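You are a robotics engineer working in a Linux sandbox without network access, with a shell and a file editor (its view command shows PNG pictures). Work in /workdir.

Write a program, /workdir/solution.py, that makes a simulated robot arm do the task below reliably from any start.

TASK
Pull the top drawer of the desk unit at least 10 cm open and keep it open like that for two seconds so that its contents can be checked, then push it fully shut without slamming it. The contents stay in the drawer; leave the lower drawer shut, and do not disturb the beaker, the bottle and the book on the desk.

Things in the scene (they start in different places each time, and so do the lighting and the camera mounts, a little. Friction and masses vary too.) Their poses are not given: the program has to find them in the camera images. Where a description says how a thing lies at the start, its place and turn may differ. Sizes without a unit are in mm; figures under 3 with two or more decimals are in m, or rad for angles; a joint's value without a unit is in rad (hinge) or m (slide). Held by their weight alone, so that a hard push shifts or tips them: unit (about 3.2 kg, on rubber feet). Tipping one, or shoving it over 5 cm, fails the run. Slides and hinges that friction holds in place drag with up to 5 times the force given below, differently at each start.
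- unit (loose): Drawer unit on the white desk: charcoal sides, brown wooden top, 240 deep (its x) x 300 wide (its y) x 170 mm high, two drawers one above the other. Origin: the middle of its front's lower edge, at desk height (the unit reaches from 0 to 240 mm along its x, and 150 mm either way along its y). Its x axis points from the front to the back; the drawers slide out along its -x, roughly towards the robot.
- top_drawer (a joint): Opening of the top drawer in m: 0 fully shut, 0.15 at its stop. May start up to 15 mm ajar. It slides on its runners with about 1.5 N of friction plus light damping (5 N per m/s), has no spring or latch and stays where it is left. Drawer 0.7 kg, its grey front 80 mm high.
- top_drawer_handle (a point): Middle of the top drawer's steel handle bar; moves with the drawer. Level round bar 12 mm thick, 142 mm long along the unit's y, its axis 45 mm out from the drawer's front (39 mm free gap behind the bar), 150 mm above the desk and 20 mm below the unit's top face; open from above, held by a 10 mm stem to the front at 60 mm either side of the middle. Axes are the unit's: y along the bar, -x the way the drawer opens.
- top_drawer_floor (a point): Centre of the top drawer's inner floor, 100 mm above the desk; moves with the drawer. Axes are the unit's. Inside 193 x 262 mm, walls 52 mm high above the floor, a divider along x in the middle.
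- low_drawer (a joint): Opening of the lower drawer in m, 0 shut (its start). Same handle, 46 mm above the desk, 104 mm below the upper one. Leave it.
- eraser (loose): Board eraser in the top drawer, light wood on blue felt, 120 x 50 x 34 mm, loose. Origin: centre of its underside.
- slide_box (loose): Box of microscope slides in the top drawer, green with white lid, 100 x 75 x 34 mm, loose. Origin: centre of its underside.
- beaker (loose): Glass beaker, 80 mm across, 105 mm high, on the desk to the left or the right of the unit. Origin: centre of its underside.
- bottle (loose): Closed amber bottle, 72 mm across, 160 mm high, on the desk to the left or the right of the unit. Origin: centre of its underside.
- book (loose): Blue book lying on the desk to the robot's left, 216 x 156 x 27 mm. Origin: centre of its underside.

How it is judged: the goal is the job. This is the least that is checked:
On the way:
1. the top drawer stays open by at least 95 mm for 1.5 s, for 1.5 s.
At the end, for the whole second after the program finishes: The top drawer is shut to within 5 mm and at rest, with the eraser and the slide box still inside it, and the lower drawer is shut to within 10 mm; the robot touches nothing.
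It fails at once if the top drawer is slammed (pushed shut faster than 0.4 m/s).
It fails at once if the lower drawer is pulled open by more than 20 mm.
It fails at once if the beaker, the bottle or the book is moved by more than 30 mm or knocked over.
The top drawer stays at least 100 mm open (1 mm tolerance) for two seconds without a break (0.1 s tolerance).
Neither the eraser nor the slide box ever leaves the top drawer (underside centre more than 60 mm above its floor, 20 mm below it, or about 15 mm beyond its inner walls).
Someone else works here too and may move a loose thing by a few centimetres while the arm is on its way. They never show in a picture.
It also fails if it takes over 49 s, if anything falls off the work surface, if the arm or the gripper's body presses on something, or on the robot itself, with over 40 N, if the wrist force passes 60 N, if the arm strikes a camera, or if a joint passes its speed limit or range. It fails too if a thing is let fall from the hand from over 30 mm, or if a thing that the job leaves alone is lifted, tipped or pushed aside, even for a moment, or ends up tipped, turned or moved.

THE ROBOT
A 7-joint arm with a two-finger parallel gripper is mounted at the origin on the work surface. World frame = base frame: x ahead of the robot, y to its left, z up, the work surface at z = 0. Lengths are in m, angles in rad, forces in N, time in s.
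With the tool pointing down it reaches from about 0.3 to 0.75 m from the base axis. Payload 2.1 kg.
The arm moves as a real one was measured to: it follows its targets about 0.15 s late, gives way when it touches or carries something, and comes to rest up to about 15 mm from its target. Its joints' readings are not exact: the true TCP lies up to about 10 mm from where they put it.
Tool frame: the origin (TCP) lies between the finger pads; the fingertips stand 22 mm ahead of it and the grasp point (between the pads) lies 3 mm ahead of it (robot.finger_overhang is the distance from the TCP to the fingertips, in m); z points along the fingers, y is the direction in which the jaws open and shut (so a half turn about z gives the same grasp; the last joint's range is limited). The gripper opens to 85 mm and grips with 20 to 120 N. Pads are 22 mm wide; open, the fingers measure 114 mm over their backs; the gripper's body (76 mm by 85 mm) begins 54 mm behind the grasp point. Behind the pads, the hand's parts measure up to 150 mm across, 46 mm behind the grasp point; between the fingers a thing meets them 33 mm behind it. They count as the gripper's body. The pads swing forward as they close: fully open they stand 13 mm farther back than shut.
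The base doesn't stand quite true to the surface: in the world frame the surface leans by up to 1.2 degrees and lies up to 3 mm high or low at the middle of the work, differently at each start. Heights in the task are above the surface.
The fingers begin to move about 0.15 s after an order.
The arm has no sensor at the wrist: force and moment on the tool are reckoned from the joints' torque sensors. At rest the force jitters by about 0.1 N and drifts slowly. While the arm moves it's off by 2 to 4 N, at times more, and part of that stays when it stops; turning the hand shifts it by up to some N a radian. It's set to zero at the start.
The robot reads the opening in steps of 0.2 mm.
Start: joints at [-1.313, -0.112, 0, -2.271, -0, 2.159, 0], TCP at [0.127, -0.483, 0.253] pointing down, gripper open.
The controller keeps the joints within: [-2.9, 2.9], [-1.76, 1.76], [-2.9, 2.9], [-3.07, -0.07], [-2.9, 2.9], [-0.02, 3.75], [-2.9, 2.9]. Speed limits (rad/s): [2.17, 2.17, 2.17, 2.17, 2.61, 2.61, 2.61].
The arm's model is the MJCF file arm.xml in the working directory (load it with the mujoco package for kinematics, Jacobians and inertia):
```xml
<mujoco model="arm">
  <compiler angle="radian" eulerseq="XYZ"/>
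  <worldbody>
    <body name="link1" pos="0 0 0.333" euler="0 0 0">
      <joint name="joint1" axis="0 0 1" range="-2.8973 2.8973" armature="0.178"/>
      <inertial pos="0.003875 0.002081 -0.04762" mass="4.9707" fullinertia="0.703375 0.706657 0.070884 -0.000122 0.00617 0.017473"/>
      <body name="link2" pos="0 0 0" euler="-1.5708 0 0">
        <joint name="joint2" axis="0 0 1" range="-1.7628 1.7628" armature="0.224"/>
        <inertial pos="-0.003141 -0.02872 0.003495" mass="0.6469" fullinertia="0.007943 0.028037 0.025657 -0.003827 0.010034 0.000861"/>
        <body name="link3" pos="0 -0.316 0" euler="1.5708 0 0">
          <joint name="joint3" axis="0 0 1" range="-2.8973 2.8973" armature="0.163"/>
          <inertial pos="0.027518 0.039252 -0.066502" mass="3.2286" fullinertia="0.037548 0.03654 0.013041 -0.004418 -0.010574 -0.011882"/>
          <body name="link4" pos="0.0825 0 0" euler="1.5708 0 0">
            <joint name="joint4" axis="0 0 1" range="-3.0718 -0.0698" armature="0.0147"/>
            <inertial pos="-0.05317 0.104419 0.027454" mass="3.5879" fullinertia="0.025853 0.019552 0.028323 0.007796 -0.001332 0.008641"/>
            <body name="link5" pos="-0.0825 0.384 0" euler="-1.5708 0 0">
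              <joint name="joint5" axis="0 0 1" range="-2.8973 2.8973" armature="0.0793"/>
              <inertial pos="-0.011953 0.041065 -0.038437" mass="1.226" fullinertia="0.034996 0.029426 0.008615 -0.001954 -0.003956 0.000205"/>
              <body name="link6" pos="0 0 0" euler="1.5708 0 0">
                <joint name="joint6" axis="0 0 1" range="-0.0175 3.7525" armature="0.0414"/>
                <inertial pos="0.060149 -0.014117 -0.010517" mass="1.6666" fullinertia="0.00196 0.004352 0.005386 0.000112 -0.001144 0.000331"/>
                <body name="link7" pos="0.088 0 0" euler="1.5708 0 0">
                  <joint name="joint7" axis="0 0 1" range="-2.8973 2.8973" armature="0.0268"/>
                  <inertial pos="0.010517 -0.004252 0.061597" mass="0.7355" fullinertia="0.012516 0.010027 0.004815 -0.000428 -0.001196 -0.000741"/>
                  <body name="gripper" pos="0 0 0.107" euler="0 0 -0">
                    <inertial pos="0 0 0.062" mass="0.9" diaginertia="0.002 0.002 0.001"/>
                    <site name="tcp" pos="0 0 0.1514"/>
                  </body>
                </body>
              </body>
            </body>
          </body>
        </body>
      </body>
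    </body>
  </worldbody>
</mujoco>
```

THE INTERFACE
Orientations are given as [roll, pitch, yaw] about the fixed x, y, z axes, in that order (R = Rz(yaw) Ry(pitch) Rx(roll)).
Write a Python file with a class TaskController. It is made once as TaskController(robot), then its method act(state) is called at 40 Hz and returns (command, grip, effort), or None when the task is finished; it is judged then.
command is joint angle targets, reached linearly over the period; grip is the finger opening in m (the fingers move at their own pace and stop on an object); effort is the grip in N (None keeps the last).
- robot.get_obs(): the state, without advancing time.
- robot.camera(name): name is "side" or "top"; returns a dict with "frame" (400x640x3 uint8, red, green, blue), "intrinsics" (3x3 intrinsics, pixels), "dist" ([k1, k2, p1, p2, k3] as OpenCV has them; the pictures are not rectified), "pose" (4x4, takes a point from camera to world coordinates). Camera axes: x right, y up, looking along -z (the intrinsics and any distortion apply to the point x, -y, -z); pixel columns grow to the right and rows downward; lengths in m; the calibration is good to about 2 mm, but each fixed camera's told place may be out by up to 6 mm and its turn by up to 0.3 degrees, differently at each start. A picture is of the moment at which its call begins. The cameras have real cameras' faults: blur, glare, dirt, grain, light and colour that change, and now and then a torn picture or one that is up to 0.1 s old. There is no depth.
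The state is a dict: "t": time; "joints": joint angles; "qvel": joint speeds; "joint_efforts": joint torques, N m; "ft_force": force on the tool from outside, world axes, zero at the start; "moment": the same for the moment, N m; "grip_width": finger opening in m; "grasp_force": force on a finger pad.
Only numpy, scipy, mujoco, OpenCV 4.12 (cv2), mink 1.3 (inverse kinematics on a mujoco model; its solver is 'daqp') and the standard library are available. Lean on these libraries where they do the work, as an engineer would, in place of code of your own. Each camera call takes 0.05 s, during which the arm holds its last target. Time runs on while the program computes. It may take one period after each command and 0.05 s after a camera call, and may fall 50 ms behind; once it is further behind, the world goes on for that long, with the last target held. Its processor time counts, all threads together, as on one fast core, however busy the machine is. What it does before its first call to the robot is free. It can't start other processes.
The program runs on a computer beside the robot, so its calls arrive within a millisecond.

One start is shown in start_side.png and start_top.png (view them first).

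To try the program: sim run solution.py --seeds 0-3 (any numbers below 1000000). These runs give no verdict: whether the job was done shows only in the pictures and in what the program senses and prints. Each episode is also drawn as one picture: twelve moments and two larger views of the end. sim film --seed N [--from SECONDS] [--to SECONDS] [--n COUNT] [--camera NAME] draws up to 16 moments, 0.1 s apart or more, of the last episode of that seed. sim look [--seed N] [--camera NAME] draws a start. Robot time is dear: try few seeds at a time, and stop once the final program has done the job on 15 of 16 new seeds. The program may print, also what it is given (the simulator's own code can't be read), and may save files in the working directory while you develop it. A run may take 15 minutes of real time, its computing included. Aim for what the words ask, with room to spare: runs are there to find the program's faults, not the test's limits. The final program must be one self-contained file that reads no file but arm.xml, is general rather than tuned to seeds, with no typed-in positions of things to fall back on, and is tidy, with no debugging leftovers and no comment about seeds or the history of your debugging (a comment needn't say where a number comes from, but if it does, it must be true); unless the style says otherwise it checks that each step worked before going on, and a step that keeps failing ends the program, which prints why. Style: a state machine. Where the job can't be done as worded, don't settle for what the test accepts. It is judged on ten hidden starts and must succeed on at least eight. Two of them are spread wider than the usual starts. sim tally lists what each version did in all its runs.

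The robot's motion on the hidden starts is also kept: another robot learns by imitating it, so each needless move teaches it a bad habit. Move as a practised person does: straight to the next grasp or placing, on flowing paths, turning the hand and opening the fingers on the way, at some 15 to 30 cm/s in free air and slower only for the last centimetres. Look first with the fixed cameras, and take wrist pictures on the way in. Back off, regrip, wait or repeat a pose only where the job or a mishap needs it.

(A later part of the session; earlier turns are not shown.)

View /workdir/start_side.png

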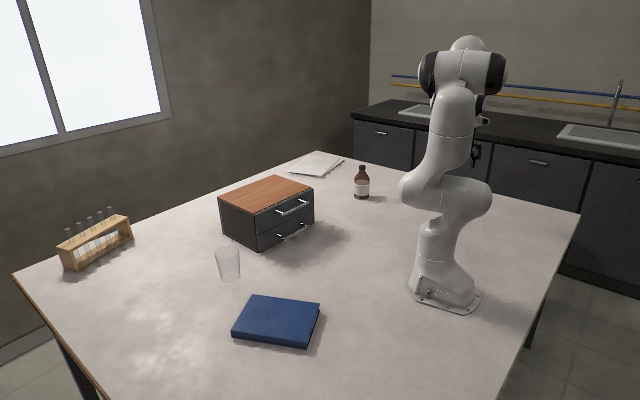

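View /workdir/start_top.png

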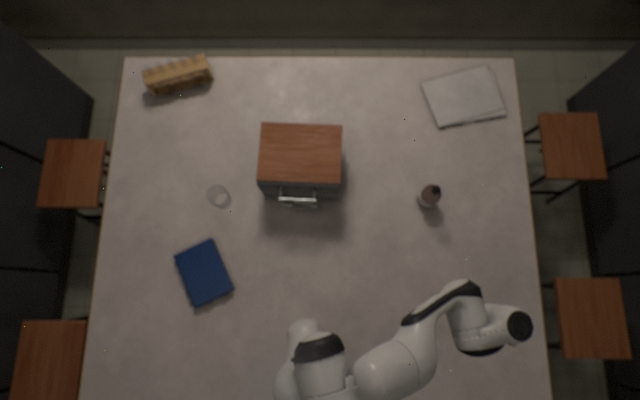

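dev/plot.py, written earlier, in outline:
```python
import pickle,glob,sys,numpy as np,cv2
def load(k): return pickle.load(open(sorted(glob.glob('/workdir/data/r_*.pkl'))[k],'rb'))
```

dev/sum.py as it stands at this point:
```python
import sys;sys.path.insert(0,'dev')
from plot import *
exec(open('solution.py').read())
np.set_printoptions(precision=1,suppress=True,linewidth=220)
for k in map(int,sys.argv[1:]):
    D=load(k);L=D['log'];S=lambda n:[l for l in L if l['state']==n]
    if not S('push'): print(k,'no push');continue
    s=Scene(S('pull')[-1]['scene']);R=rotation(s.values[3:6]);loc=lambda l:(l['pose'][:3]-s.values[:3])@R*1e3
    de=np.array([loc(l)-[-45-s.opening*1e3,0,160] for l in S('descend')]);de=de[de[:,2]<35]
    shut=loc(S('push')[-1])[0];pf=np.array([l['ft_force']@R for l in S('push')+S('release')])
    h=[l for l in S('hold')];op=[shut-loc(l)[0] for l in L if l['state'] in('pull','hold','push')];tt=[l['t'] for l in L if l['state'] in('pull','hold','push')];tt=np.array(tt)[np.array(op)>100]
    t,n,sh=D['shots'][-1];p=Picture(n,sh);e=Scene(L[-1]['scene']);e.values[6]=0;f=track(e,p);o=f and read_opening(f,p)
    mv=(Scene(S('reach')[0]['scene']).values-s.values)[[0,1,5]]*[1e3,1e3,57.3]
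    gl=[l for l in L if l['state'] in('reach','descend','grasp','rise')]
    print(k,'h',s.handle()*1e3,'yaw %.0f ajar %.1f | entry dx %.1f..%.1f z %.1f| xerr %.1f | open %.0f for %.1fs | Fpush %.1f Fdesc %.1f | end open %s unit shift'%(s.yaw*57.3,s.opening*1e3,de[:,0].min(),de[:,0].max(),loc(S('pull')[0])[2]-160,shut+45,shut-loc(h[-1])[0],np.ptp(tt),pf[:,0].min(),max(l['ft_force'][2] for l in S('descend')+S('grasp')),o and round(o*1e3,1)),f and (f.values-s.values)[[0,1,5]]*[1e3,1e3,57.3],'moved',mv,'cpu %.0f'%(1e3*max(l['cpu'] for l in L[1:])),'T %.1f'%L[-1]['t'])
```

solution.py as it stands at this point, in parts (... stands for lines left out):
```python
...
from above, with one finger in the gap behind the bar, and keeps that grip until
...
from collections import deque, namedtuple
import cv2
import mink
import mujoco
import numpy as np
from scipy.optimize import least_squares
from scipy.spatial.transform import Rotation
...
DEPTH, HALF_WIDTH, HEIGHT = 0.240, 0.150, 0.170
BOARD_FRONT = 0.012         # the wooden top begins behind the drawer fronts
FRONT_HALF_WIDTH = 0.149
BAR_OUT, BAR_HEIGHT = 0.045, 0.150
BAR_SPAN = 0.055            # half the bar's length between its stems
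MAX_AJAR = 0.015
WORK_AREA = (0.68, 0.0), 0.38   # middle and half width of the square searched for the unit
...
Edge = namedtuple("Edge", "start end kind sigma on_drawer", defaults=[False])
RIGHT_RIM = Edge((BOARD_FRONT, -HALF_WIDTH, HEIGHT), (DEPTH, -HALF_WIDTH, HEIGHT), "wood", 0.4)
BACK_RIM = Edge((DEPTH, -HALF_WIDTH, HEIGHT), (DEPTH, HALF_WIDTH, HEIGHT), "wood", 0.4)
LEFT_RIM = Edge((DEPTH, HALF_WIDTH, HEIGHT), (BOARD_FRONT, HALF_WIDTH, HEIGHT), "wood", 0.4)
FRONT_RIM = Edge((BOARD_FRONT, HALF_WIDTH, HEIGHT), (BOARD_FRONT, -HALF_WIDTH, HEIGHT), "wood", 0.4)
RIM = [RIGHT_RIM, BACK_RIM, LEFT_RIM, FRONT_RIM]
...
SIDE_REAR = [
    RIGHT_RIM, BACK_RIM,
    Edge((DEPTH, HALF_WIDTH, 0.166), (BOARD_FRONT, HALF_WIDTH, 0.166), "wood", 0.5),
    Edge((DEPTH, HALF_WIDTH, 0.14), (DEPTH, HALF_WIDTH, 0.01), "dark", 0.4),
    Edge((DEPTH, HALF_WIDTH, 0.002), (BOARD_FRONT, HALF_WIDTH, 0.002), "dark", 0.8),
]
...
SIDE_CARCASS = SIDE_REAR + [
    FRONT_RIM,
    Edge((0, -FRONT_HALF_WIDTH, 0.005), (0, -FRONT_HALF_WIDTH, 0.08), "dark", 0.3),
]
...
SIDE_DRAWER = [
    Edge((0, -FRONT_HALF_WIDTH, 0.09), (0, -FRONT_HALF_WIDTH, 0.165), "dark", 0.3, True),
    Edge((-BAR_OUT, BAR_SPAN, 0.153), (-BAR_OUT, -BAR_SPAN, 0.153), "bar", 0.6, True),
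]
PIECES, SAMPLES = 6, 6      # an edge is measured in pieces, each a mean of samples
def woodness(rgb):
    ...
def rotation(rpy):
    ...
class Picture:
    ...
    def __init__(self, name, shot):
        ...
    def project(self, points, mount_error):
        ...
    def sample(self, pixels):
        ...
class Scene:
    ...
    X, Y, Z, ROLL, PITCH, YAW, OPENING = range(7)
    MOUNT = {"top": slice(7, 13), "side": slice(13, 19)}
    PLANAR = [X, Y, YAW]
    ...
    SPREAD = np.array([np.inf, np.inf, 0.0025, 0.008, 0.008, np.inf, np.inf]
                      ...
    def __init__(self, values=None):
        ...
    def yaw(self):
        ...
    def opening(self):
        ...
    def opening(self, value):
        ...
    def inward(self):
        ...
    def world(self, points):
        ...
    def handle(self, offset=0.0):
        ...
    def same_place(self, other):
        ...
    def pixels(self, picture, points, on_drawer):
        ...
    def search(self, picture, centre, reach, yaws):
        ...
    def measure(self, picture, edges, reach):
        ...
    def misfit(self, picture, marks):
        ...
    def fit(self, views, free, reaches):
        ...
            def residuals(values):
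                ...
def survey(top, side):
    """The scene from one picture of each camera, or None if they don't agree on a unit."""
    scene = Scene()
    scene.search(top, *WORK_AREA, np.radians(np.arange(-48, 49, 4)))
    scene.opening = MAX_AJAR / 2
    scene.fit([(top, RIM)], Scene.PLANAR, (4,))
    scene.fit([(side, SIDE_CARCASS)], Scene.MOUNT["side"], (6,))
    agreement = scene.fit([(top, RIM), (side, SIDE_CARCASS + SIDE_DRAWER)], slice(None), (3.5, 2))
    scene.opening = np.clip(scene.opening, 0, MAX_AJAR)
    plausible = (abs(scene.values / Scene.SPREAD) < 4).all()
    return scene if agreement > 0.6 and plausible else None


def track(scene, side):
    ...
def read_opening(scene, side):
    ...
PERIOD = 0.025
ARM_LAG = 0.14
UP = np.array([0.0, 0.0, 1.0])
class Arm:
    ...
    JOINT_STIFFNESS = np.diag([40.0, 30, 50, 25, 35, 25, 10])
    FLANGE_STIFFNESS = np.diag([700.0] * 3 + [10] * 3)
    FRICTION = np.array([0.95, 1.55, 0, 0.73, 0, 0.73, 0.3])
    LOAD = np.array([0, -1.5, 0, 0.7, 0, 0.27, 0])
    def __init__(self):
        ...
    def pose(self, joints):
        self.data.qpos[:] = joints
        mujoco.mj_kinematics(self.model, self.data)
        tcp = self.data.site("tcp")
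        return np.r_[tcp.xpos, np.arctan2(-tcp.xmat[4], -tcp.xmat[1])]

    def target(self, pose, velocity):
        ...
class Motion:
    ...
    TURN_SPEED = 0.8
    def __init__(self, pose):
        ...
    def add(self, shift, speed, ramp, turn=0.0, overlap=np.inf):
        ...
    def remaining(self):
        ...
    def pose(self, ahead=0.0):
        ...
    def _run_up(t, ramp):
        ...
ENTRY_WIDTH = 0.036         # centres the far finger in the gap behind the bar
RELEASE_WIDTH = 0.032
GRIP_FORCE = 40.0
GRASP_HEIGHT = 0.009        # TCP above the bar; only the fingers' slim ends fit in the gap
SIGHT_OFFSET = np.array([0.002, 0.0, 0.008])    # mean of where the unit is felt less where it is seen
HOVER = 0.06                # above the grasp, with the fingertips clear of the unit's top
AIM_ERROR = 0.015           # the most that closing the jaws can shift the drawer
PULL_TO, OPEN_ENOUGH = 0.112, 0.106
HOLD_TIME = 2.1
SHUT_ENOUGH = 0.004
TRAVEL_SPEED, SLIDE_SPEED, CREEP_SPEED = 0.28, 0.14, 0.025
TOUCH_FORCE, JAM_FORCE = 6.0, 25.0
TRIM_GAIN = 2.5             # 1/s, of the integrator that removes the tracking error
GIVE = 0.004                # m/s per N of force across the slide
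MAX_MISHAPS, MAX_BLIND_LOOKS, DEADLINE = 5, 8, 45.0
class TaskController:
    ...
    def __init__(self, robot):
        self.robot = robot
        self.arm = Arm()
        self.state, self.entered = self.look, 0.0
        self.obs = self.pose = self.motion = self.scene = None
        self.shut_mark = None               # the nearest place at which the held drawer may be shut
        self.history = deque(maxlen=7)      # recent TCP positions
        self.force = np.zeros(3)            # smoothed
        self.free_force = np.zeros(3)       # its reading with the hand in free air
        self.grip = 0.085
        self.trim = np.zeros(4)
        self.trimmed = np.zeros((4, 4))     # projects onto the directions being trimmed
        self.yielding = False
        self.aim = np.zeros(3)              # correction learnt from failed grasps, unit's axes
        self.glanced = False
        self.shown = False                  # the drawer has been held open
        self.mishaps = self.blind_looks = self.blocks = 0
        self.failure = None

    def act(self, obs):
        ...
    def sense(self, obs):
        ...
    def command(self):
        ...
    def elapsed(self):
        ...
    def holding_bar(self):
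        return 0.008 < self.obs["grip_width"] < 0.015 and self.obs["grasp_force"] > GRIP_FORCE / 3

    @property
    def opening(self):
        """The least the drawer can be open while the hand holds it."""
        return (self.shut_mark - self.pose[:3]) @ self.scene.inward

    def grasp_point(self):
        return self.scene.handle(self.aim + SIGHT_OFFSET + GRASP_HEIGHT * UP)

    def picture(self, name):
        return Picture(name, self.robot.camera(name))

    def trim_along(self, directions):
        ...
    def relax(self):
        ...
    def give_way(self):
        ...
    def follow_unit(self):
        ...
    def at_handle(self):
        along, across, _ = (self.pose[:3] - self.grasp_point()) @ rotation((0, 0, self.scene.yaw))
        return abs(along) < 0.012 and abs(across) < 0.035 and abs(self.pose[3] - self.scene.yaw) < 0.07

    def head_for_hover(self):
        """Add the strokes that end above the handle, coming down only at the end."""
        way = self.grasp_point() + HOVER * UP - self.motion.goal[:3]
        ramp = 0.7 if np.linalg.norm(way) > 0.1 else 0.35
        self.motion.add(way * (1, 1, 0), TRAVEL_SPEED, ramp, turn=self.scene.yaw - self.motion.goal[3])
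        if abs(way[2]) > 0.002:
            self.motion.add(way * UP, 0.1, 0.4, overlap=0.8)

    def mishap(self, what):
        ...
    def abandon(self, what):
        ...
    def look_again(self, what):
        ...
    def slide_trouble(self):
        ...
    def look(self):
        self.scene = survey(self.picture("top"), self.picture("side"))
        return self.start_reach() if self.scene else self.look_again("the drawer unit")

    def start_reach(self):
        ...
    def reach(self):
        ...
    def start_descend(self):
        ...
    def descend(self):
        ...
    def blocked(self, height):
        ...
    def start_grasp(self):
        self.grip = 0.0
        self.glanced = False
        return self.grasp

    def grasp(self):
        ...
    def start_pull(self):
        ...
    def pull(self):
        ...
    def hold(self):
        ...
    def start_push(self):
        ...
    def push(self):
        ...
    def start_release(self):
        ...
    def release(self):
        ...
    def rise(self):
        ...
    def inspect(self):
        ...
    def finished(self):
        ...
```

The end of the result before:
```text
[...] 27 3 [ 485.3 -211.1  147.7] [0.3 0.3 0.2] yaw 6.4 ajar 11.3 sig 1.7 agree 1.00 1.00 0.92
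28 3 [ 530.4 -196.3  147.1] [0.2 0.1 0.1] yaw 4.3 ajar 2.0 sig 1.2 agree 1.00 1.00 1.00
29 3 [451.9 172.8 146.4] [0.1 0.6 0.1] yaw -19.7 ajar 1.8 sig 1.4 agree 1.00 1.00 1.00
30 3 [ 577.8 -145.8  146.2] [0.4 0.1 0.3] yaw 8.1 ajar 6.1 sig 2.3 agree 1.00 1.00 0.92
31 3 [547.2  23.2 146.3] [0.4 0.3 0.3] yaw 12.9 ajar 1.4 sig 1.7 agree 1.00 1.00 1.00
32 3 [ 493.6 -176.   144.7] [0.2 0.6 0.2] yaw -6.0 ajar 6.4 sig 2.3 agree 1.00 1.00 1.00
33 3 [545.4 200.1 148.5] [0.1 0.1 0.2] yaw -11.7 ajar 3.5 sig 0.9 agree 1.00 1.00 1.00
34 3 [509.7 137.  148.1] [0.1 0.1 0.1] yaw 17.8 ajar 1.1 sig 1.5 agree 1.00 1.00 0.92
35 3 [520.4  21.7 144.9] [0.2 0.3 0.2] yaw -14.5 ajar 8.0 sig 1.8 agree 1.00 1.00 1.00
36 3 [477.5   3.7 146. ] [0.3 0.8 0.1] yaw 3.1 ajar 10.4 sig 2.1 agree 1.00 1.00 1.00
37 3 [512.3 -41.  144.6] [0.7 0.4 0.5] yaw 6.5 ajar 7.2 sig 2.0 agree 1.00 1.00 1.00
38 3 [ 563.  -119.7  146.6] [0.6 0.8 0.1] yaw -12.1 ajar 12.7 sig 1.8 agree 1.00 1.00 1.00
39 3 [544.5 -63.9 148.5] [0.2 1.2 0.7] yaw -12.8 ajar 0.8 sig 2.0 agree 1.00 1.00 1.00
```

```bash
cd /workdir; python - <<'E'
s=open('solution.py').read()
def rep(a,b):
    global s
    assert s.count(a)==1,a
    s=s.replace(a,b)
rep('Scene.SPREAD) < 4)','Scene.SPREAD) < 8)')
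rep('''        return np.r_[tcp.xpos, np.arctan2(-tcp.xmat[4], -tcp.xmat[1])]
''','''        return np.r_[tcp.xpos, np.arctan2(tcp.xmat[1], -tcp.xmat[4]) % (2 * np.pi) - np.pi / 2]

    @staticmethod
    def half_turn(position, heading):
        """Pi if the last joint would near its limit in this pose, else 0; the grasp is the same."""
        last_joint = np.arctan2(position[1], position[0]) - heading + np.pi / 2
        return np.pi if last_joint > 2.65 else 0.0
''')
rep('''        return self.start_reach() if self.scene else self.look_again("the drawer unit")
''','''        if self.scene is None:
            return self.look_again("the drawer unit")
        self.half_turn = self.arm.half_turn(self.scene.handle((-PULL_TO, 0, 0)), self.scene.yaw)
        return self.start_reach()
''')
rep('''        self.glanced = False
        self.shown''','''        self.half_turn = 0.0
        self.glanced = False
        self.shown''')
rep('''    def grasp_point(self):''','''    @property
    def grasp_heading(self):
        return self.scene.yaw + self.half_turn

    def grasp_point(self):''')
rep('turn=self.scene.yaw - self.motion.goal[3]','turn=self.grasp_heading - self.motion.goal[3]')
rep('abs(self.pose[3] - self.scene.yaw)','abs(self.pose[3] - self.grasp_heading)')
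open('solution.py','w').write(s)
E
mk(){ { cat solution.py; printf '\n_T0=TaskController\nclass TaskController(_T0):\n'; cat; cat dev/wrap.py; } > dev/$1.py; }
mk f_stale <<'E'
    def start_reach(s):
        if not hasattr(s,'x'):
            s.x=1; s.scene.values[[0,1,5]]+=(.035,-.03,.14); s.half_turn=np.pi
        return super().start_reach()
E
for p in "xin (.018,0,0)" "xout (-.018,0,0)" "high (0,0,.018)"; do set -- $p
mk f_$1 <<E
    def grasp_point(s): return super().grasp_point()+rotation((0,0,s.scene.yaw))@$2
E
done
mk f_early <<'E'
    def push(s):
        if not hasattr(s,'x') and s.opening<.004:
            s.x=1; s.scene.opening=0.; return s.start_release()
        return super().push()
E
for p in "stale 3" "xin 6" "xout 8" "high 11" "early 1"; do set -- $p; echo == $1; sim run dev/f_$1.py --seeds $2 | grep -v 'drawn\|run$'; done; python dev/plot.py -5 -4; python dev/sum.py $(seq -5 -1)
```

View /workdir/pics/p.png

```text
== stale
seed 3: ran (13.97 s)
  peaks (forces smoothed over 0.04 s; joint_speed as a share of its limit): {'wrist_N': 19.13, 'joint_speed': 0.91}
  printed:
    Stopped: the cameras don't show the drawer.
    end t=12.62 [463. -46. 148.]
== xin
seed 6: ran (21.62 s)
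  peaks (forces smoothed over 0.04 s; joint_speed as a share of its limit): {'wrist_N': 18.8, 'joint_speed': 0.97}
  printed:
    5.5 s: the fingers were blocked above the handle
    Stopped: the cameras don't show the drawer.
    end t=20.27 [549. -65. 148.]
== xout
seed 8: ran (21.3 s)
  peaks (forces smoothed over 0.04 s; joint_speed as a share of its limit): {'wrist_N': 19.29, 'joint_speed': 0.98}
  printed:
    5.2 s: the fingers were blocked above the handle
    Stopped: the cameras don't show the drawer.
    end t=19.95 [513.  43. 147.]
== high
seed 11: ran (32.8 s)
  peaks (forces smoothed over 0.04 s; joint_speed as a share of its limit): {'wrist_N': 16.35, 'joint_speed': 1.0}
  printed:
    7.2 s: the jaws missed the handle
    15.8 s: the handle slipped out
    Stopped: the cameras don't show the drawer.
    end t=31.45 [560. -41. 145.]
== early
seed 1: ran (15.0 s)
  peaks (forces smoothed over 0.04 s; joint_speed as a share of its limit): {'wrist_N': 18.44, 'joint_speed': 0.97}
  printed:
    Stopped: the cameras don't show the drawer.
    end t=13.65 [593.  31. 145.]
-5 h [343.9 -52.1 146.5] yaw 3 ajar 118.9 | entry dx 107.6..111.0 z 6.3| xerr 20.8 | open 142 for 3.3s | Fpush -14.8 Fdesc 0.6 | end open None unit shift None moved [ 34.9 -30.8   8.3] cpu 39 T 12.6
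-4 h [429.8 -54.7 147.4] yaw -5 ajar 120.0 | entry dx 121.4..133.5 z 7.1| xerr 19.8 | open 132 for 3.2s | Fpush -15.0 Fdesc 24.8 | end open None unit shift None moved [-0.1 -0.6  0.2] cpu 25 T 20.3
-3 h [394.2  18.9 147.7] yaw 12 ajar 121.7 | entry dx 103.3..116.4 z 7.4| xerr 1.4 | open 120 for 3.0s | Fpush -3.3 Fdesc 27.6 | end open None unit shift None moved [ 0.1 -0.5 -0. ] cpu 22 T 19.9
-2 h [455.8  -5.3 143.9] yaw -19 ajar 109.7 | entry dx -4.9..107.1 z 18.1| xerr 5.5 | open 117 for 12.3s | Fpush -3.0 Fdesc 4.1 | end open None unit shift None moved [ 1.1  0.5 -0. ] cpu 36 T 31.4
-1 h [478.8  -6.7 145.3] yaw 18 ajar 120.3 | entry dx 113.4..114.1 z 6.9| xerr -9.8 | open 111 for 2.8s | Fpush -8.9 Fdesc 2.5 | end open None unit shift None moved [0. 0. 0.] cpu 20 T 13.7
```

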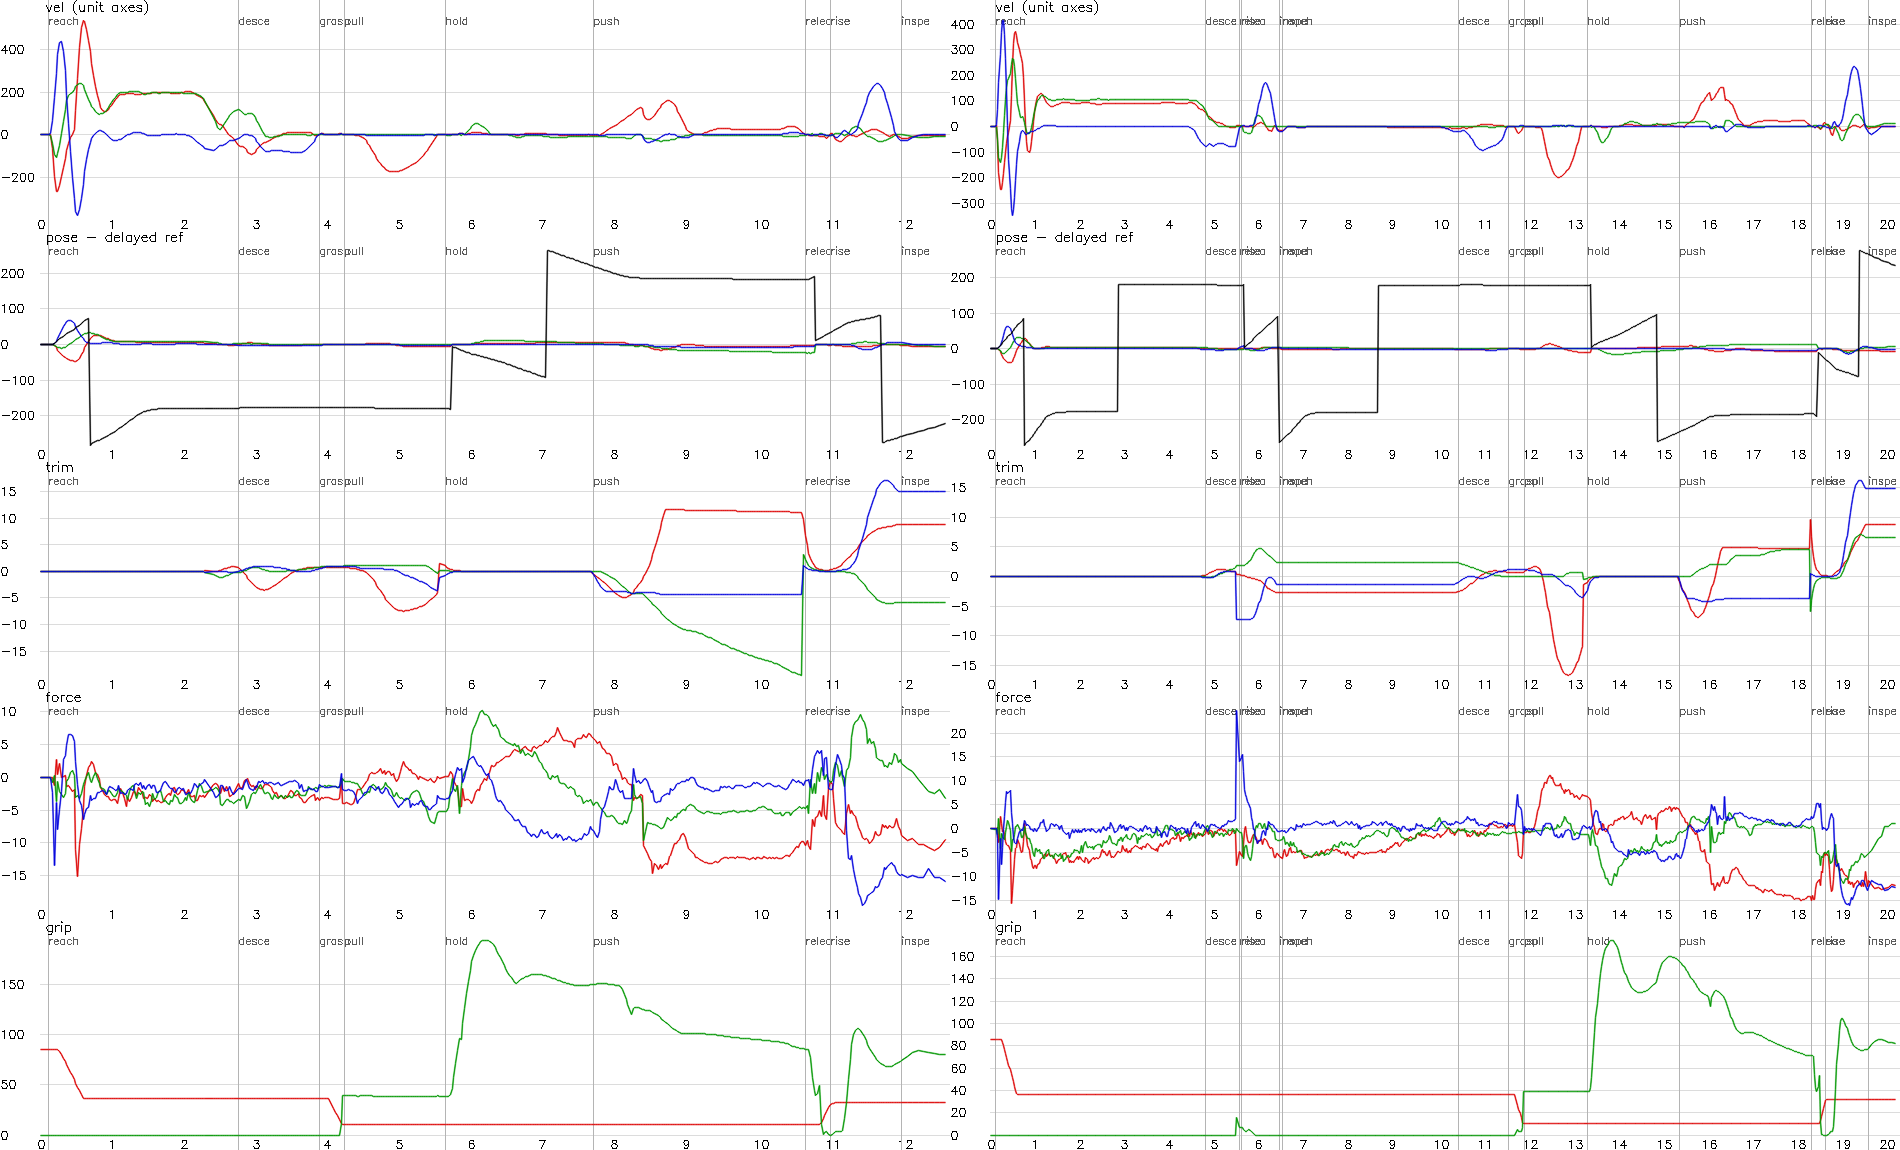

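```bash
cd /workdir; sed -i 's/np.arctan2(tcp.xmat\[1\], -tcp.xmat\[4\])/np.arctan2(-tcp.xmat[1], tcp.xmat[4])/' solution.py dev/f_*.py
sed -i "s/S('pull')\[-1\]\['scene'\]/S('pull')[0]['scene']/" dev/sum.py
python - <<'E'
exec(open('solution.py').read())
np.set_printoptions(precision=2,suppress=True)
q0=np.array([-1.313,-.112,0,-2.271,0,2.159,0]);worst=0;lo=np.full(7,9.);hi=-lo
for x in (.40,.52,.66):
 for y in (-.3,0,.3):
  for yaw in (-.6,0,.6):
    a=Arm();a.config.update(q0);p0=a.pose(q0);u=np.array([np.cos(yaw),np.sin(yaw),0]);h=np.array([x,y,.167]);ht=a.half_turn(h-.112*u,yaw)
    p1=np.r_[h,yaw+ht];p2=p1-np.r_[.12*u,0];e=0
    for p in np.r_[np.linspace(p0,p1,100),np.linspace(p1,p2,30)]:
        q=a.target(p,np.zeros(4));e=max(e,abs(a.pose(a.config.q)-p).max());lo=np.minimum(lo,q);hi=np.maximum(hi,q)
    if ht or e>1e-3: print(x,y,yaw,ht,e,q)
print(p0,lo,hi)
E
```

```text
0.4 0.3 -0.6 3.141592653589793 1.535144827924384e-08 [ 0.88 -0.06  0.   -2.45 -0.    2.4  -0.09]
0.52 0.3 -0.6 3.141592653589793 1.0142867296059066e-08 [ 0.72  0.17  0.   -2.16 -0.    2.33 -0.25]
0.66 0.3 -0.6 3.141592653589793 1.489332105419905e-07 [ 0.58  0.48  0.   -1.69 -0.    2.18 -0.39]
[ 0.13 -0.48  0.25  0.26] [-1.31 -0.85 -0.   -3.04 -0.    2.06 -0.54] [ 0.88  0.65  0.   -1.4  -0.    2.42  2.39]
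```

```bash
cd /workdir; sim run dev/f_stale.py --seeds 3 | tee /tmp/o; grep -q Done /tmp/o && for p in "xin 6" "xout 8" "high 11" "early 1"; do set -- $p; echo == $1; sim run dev/f_$1.py --seeds $2 | grep -v 'drawn\|run$'; done; python dev/plot.py -5 -4; python dev/sum.py $(seq -5 -1)
```

View /workdir/pics/p.png

```text
seed 3: ran (13.95 s)
  peaks (forces smoothed over 0.04 s; joint_speed as a share of its limit): {'wrist_N': 6.49, 'joint_speed': 0.24}
  printed:
    Done: the drawer was held open and is shut.
    end t=12.60 [463. -46. 148.]
seed 3 drawn, picture: /workdir/pics/film_61_3.png
1 run
== xin
seed 6: ran (15.97 s)
  peaks (forces smoothed over 0.04 s; joint_speed as a share of its limit): {'wrist_N': 16.12, 'joint_speed': 0.31}
  printed:
    3.3 s: the fingers were blocked above the handle
    5.5 s: the fingers were blocked above the handle
    Done: the drawer was held open and is shut.
    end t=14.62 [550. -65. 148.]
== xout
seed 8: ran (14.22 s)
  peaks (forces smoothed over 0.04 s; joint_speed as a share of its limit): {'wrist_N': 14.67, 'joint_speed': 0.33}
  printed:
    3.5 s: the fingers were blocked above the handle
    Done: the drawer was held open and is shut.
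    end t=12.88 [513.  43. 147.]
== high
seed 11: ran (16.02 s)
  peaks (forces smoothed over 0.04 s; joint_speed as a share of its limit): {'wrist_N': 8.42, 'joint_speed': 0.35}
  printed:
    4.8 s: the jaws missed the handle
    Done: the drawer was held open and is shut.
    end t=14.68 [561. -37. 145.]
== early
seed 1: ran (32.15 s)
  peaks (forces smoothed over 0.04 s; joint_speed as a share of its limit): {'wrist_N': 6.27, 'joint_speed': 0.31}
  printed:
    10.4 s: the drawer is still 8 mm open
    14.5 s: the drawer is still 10 mm open
    18.6 s: the drawer is still 10 mm open
    22.6 s: the drawer is still 11 mm open
    26.7 s: the drawer is still 11 mm open
    30.8 s: the drawer is still 12 mm open
    Stopped: too many mishaps, the last: the drawer is still 12 mm open.
    end t=30.80 [581.  26. 145.]
-5 h [452.9 -46.6 147.7] yaw 3 ajar 9.7 | entry dx -1.5..2.0 z 6.2| xerr 2.4 | open 128 for 3.1s | Fpush -9.2 Fdesc -0.3 | end open 1.2 unit shift [ 0.3 -0.7  0.2] moved [ 34.9 -31.    8.4] cpu 35 T 12.6
-4 h [544.4 -64.4 147.6] yaw -5 ajar 5.3 | entry dx 7.0..19.4 z 6.9| xerr 3.0 | open 121 for 3.0s | Fpush -10.3 Fdesc 20.6 | end open -0.1 unit shift [ 1.  -1.8  0.3] moved [-0.6 -0.8  0.4] cpu 23 T 14.6
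-3 h [512.5  43.2 147. ] yaw 12 ajar 1.0 | entry dx -17.5..-4.6 z 7.4| xerr 3.5 | open 130 for 3.1s | Fpush -6.0 Fdesc 24.8 | end open -0.2 unit shift [ 0.1 -0.1  0. ] moved [ 0.  -0.4  0. ] cpu 28 T 12.9
-2 h [554.8 -34.9 145.3] yaw -20 ajar 6.5 | entry dx 2.3..4.1 z 18.1| xerr 4.4 | open 128 for 3.1s | Fpush -10.0 Fdesc 5.0 | end open -1.5 unit shift [ 1.5 -1.7  0.2] moved [-0.  -2.4  0.8] cpu 22 T 14.7
-1 h [584.8  28.3 145. ] yaw 18 ajar 8.7 | entry dx -1.2..2.6 z 6.9| xerr -8.8 | open 118 for 2.9s | Fpush -6.5 Fdesc 2.2 | end open 12.3 unit shift [-0.2 -0.6  0.4] moved [0. 0. 0.] cpu 22 T 30.8
```

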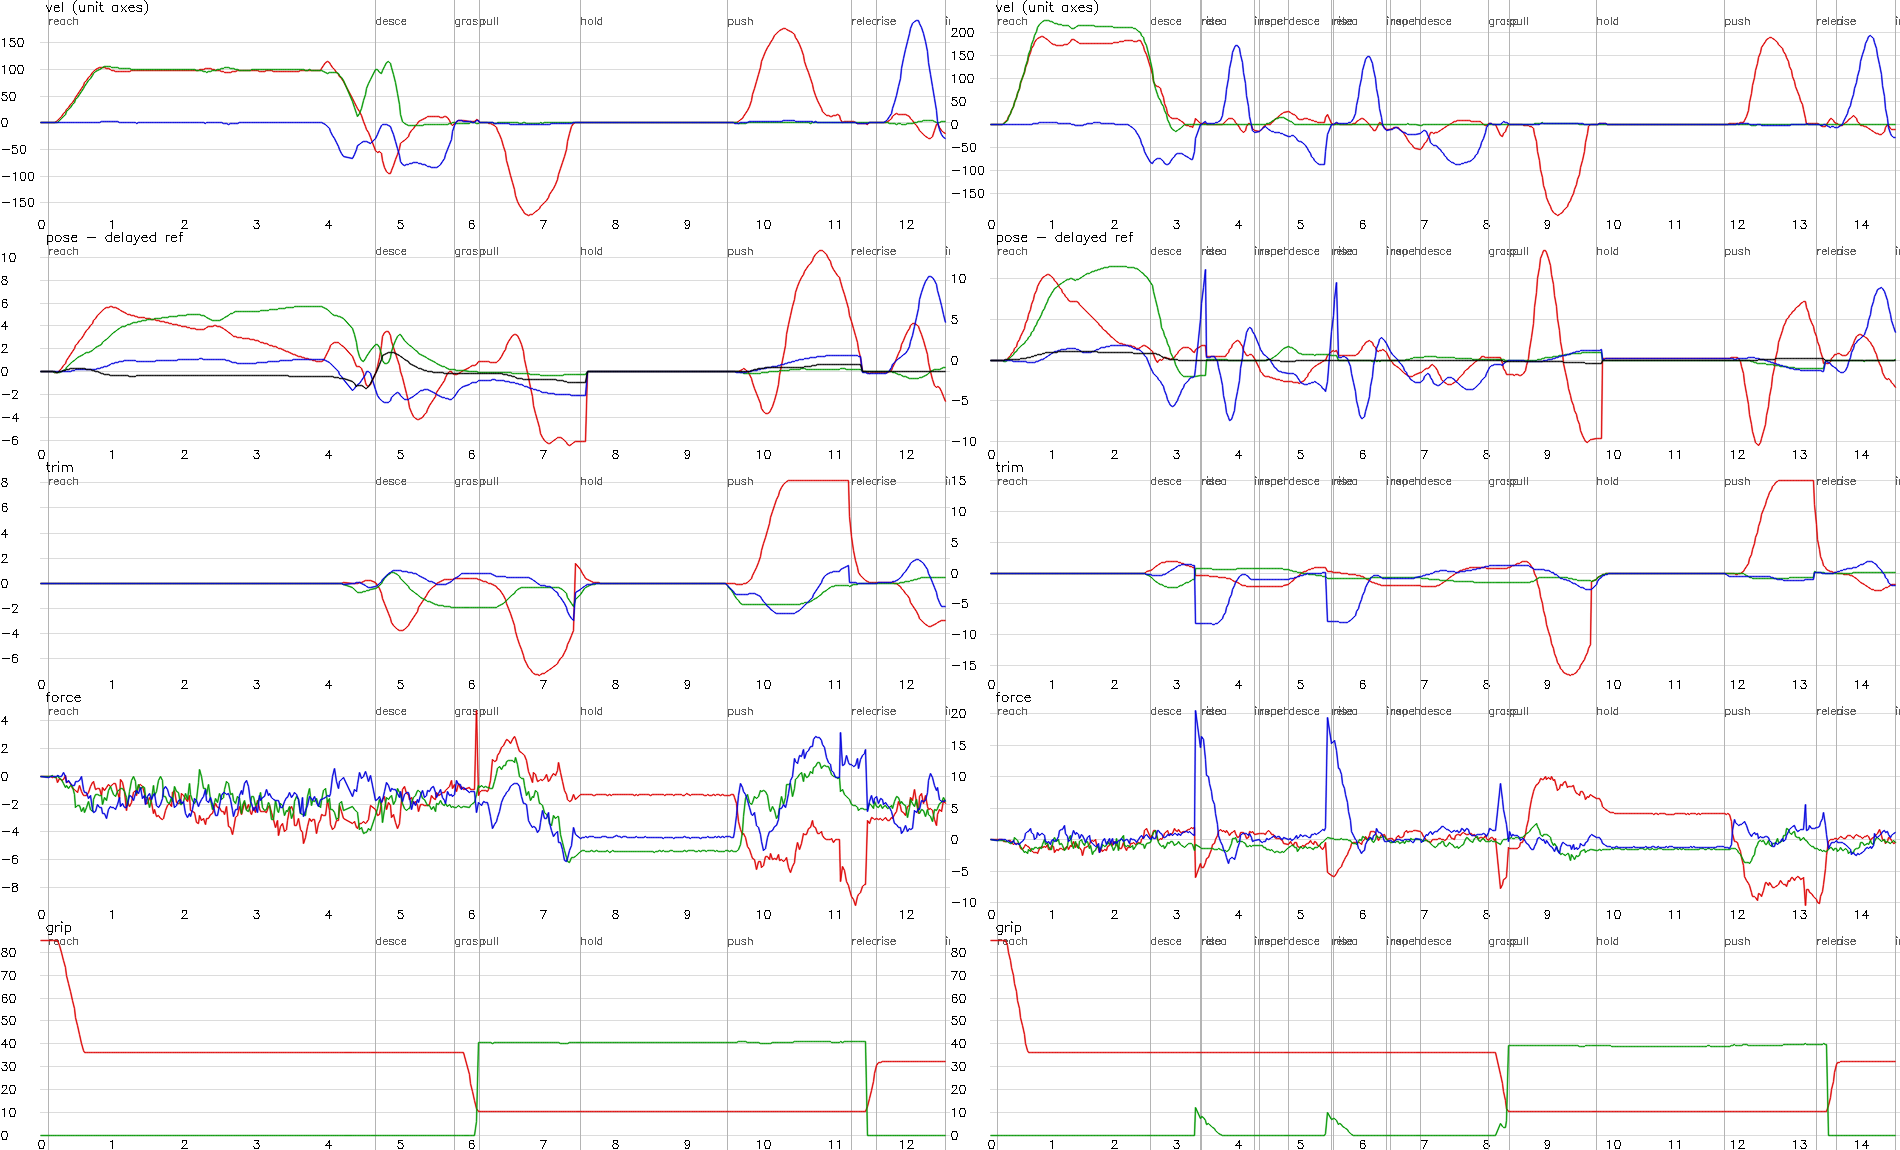

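```bash
cd /workdir; python - <<'E'
import sys;sys.path.insert(0,'dev')
from plot import *
exec(open('solution.py').read())
np.set_printoptions(precision=1,suppress=True)
for k in (-4,-3):
    L=load(k)['log']
    for i,l in enumerate(L[:-1]):
        if l['state']=='descend' and L[i+1]['state']=='release':
            for m in L[i-3:i+3]:
                s=Scene(m['scene']);R=rotation(s.values[3:6]);print(k,m['state'],(m['pose'][:3]-s.handle(SIGHT_OFFSET+GRASP_HEIGHT*UP))@R*1e3,m['ft_force']@R,m['moment']@R,round(m['grasp_force'],1))
E
```

```text
-4 descend [19.3 -2.1 27.8] [ 1.9 -0.6  1. ] [ 0.  -0.2 -0.1] 0.0
-4 descend [19.1 -2.1 25.9] [ 1.8 -0.8  0.9] [-0.  -0.2 -0.1] 0.0
-4 descend [19.  -2.1 23.9] [ 1.9 -1.8  0.7] [-0.2 -0.3  0. ] 0.0
-4 descend [19.4 -2.1 22.9] [-6.  -0.9 20.6] [0.1 1.3 0.1] 11.9
-4 release [19.7 -2.  23. ] [-3.8 -1.3 14.7] [-0.   0.8  0.1] 7.1
-4 rise [19.8 -2.  22.9] [-4.4 -1.4 16.5] [-0.1  1.   0.1] 8.3
-4 descend [28.9  0.5 34.5] [-1.5 -0.5  1.6] [0.1 0.4 0.2] 0.0
-4 descend [29.   0.5 32.3] [-1.1 -0.2  1.4] [0.2 0.3 0.1] 0.0
-4 descend [29.   0.5 30.2] [-0.5  0.   2. ] [0.2 0.2 0. ] 0.5
-4 descend [29.7  0.5 29.4] [-5.2  0.3 19.5] [0.4 1.3 0.2] 9.9
-4 release [30.1  0.5 29.5] [-5.6  0.1 15.3] [0.3 1.3 0.2] 6.7
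-4 rise [30.2  0.5 29.5] [-5.8  0.1 15.6] [0.4 1.4 0.2] 7.1
-3 descend [-18.1  -1.6  21.8] [0.2 1.2 0.8] [ 0.1 -0.1  0. ] 0.0
-3 descend [-18.2  -1.6  19.7] [0.4 0.9 1. ] [ 0.1 -0.1  0. ] 0.0
-3 descend [-18.4  -1.6  17.7] [1.1 0.9 1. ] [ 0.1 -0.1 -0. ] 0.0
-3 descend [-18.3  -1.6  15.8] [-6.3  2.3 24.7] [0.6 1.1 0.1] 15.5
-3 release [-15.9  -1.4  15.9] [-3.4 -0.4 13.1] [-0.4  0.7  0. ] 7.5
-3 rise [-15.9  -1.4  15.8] [-4.9  0.5 14.5] [0. 1. 0.] 7.4
```

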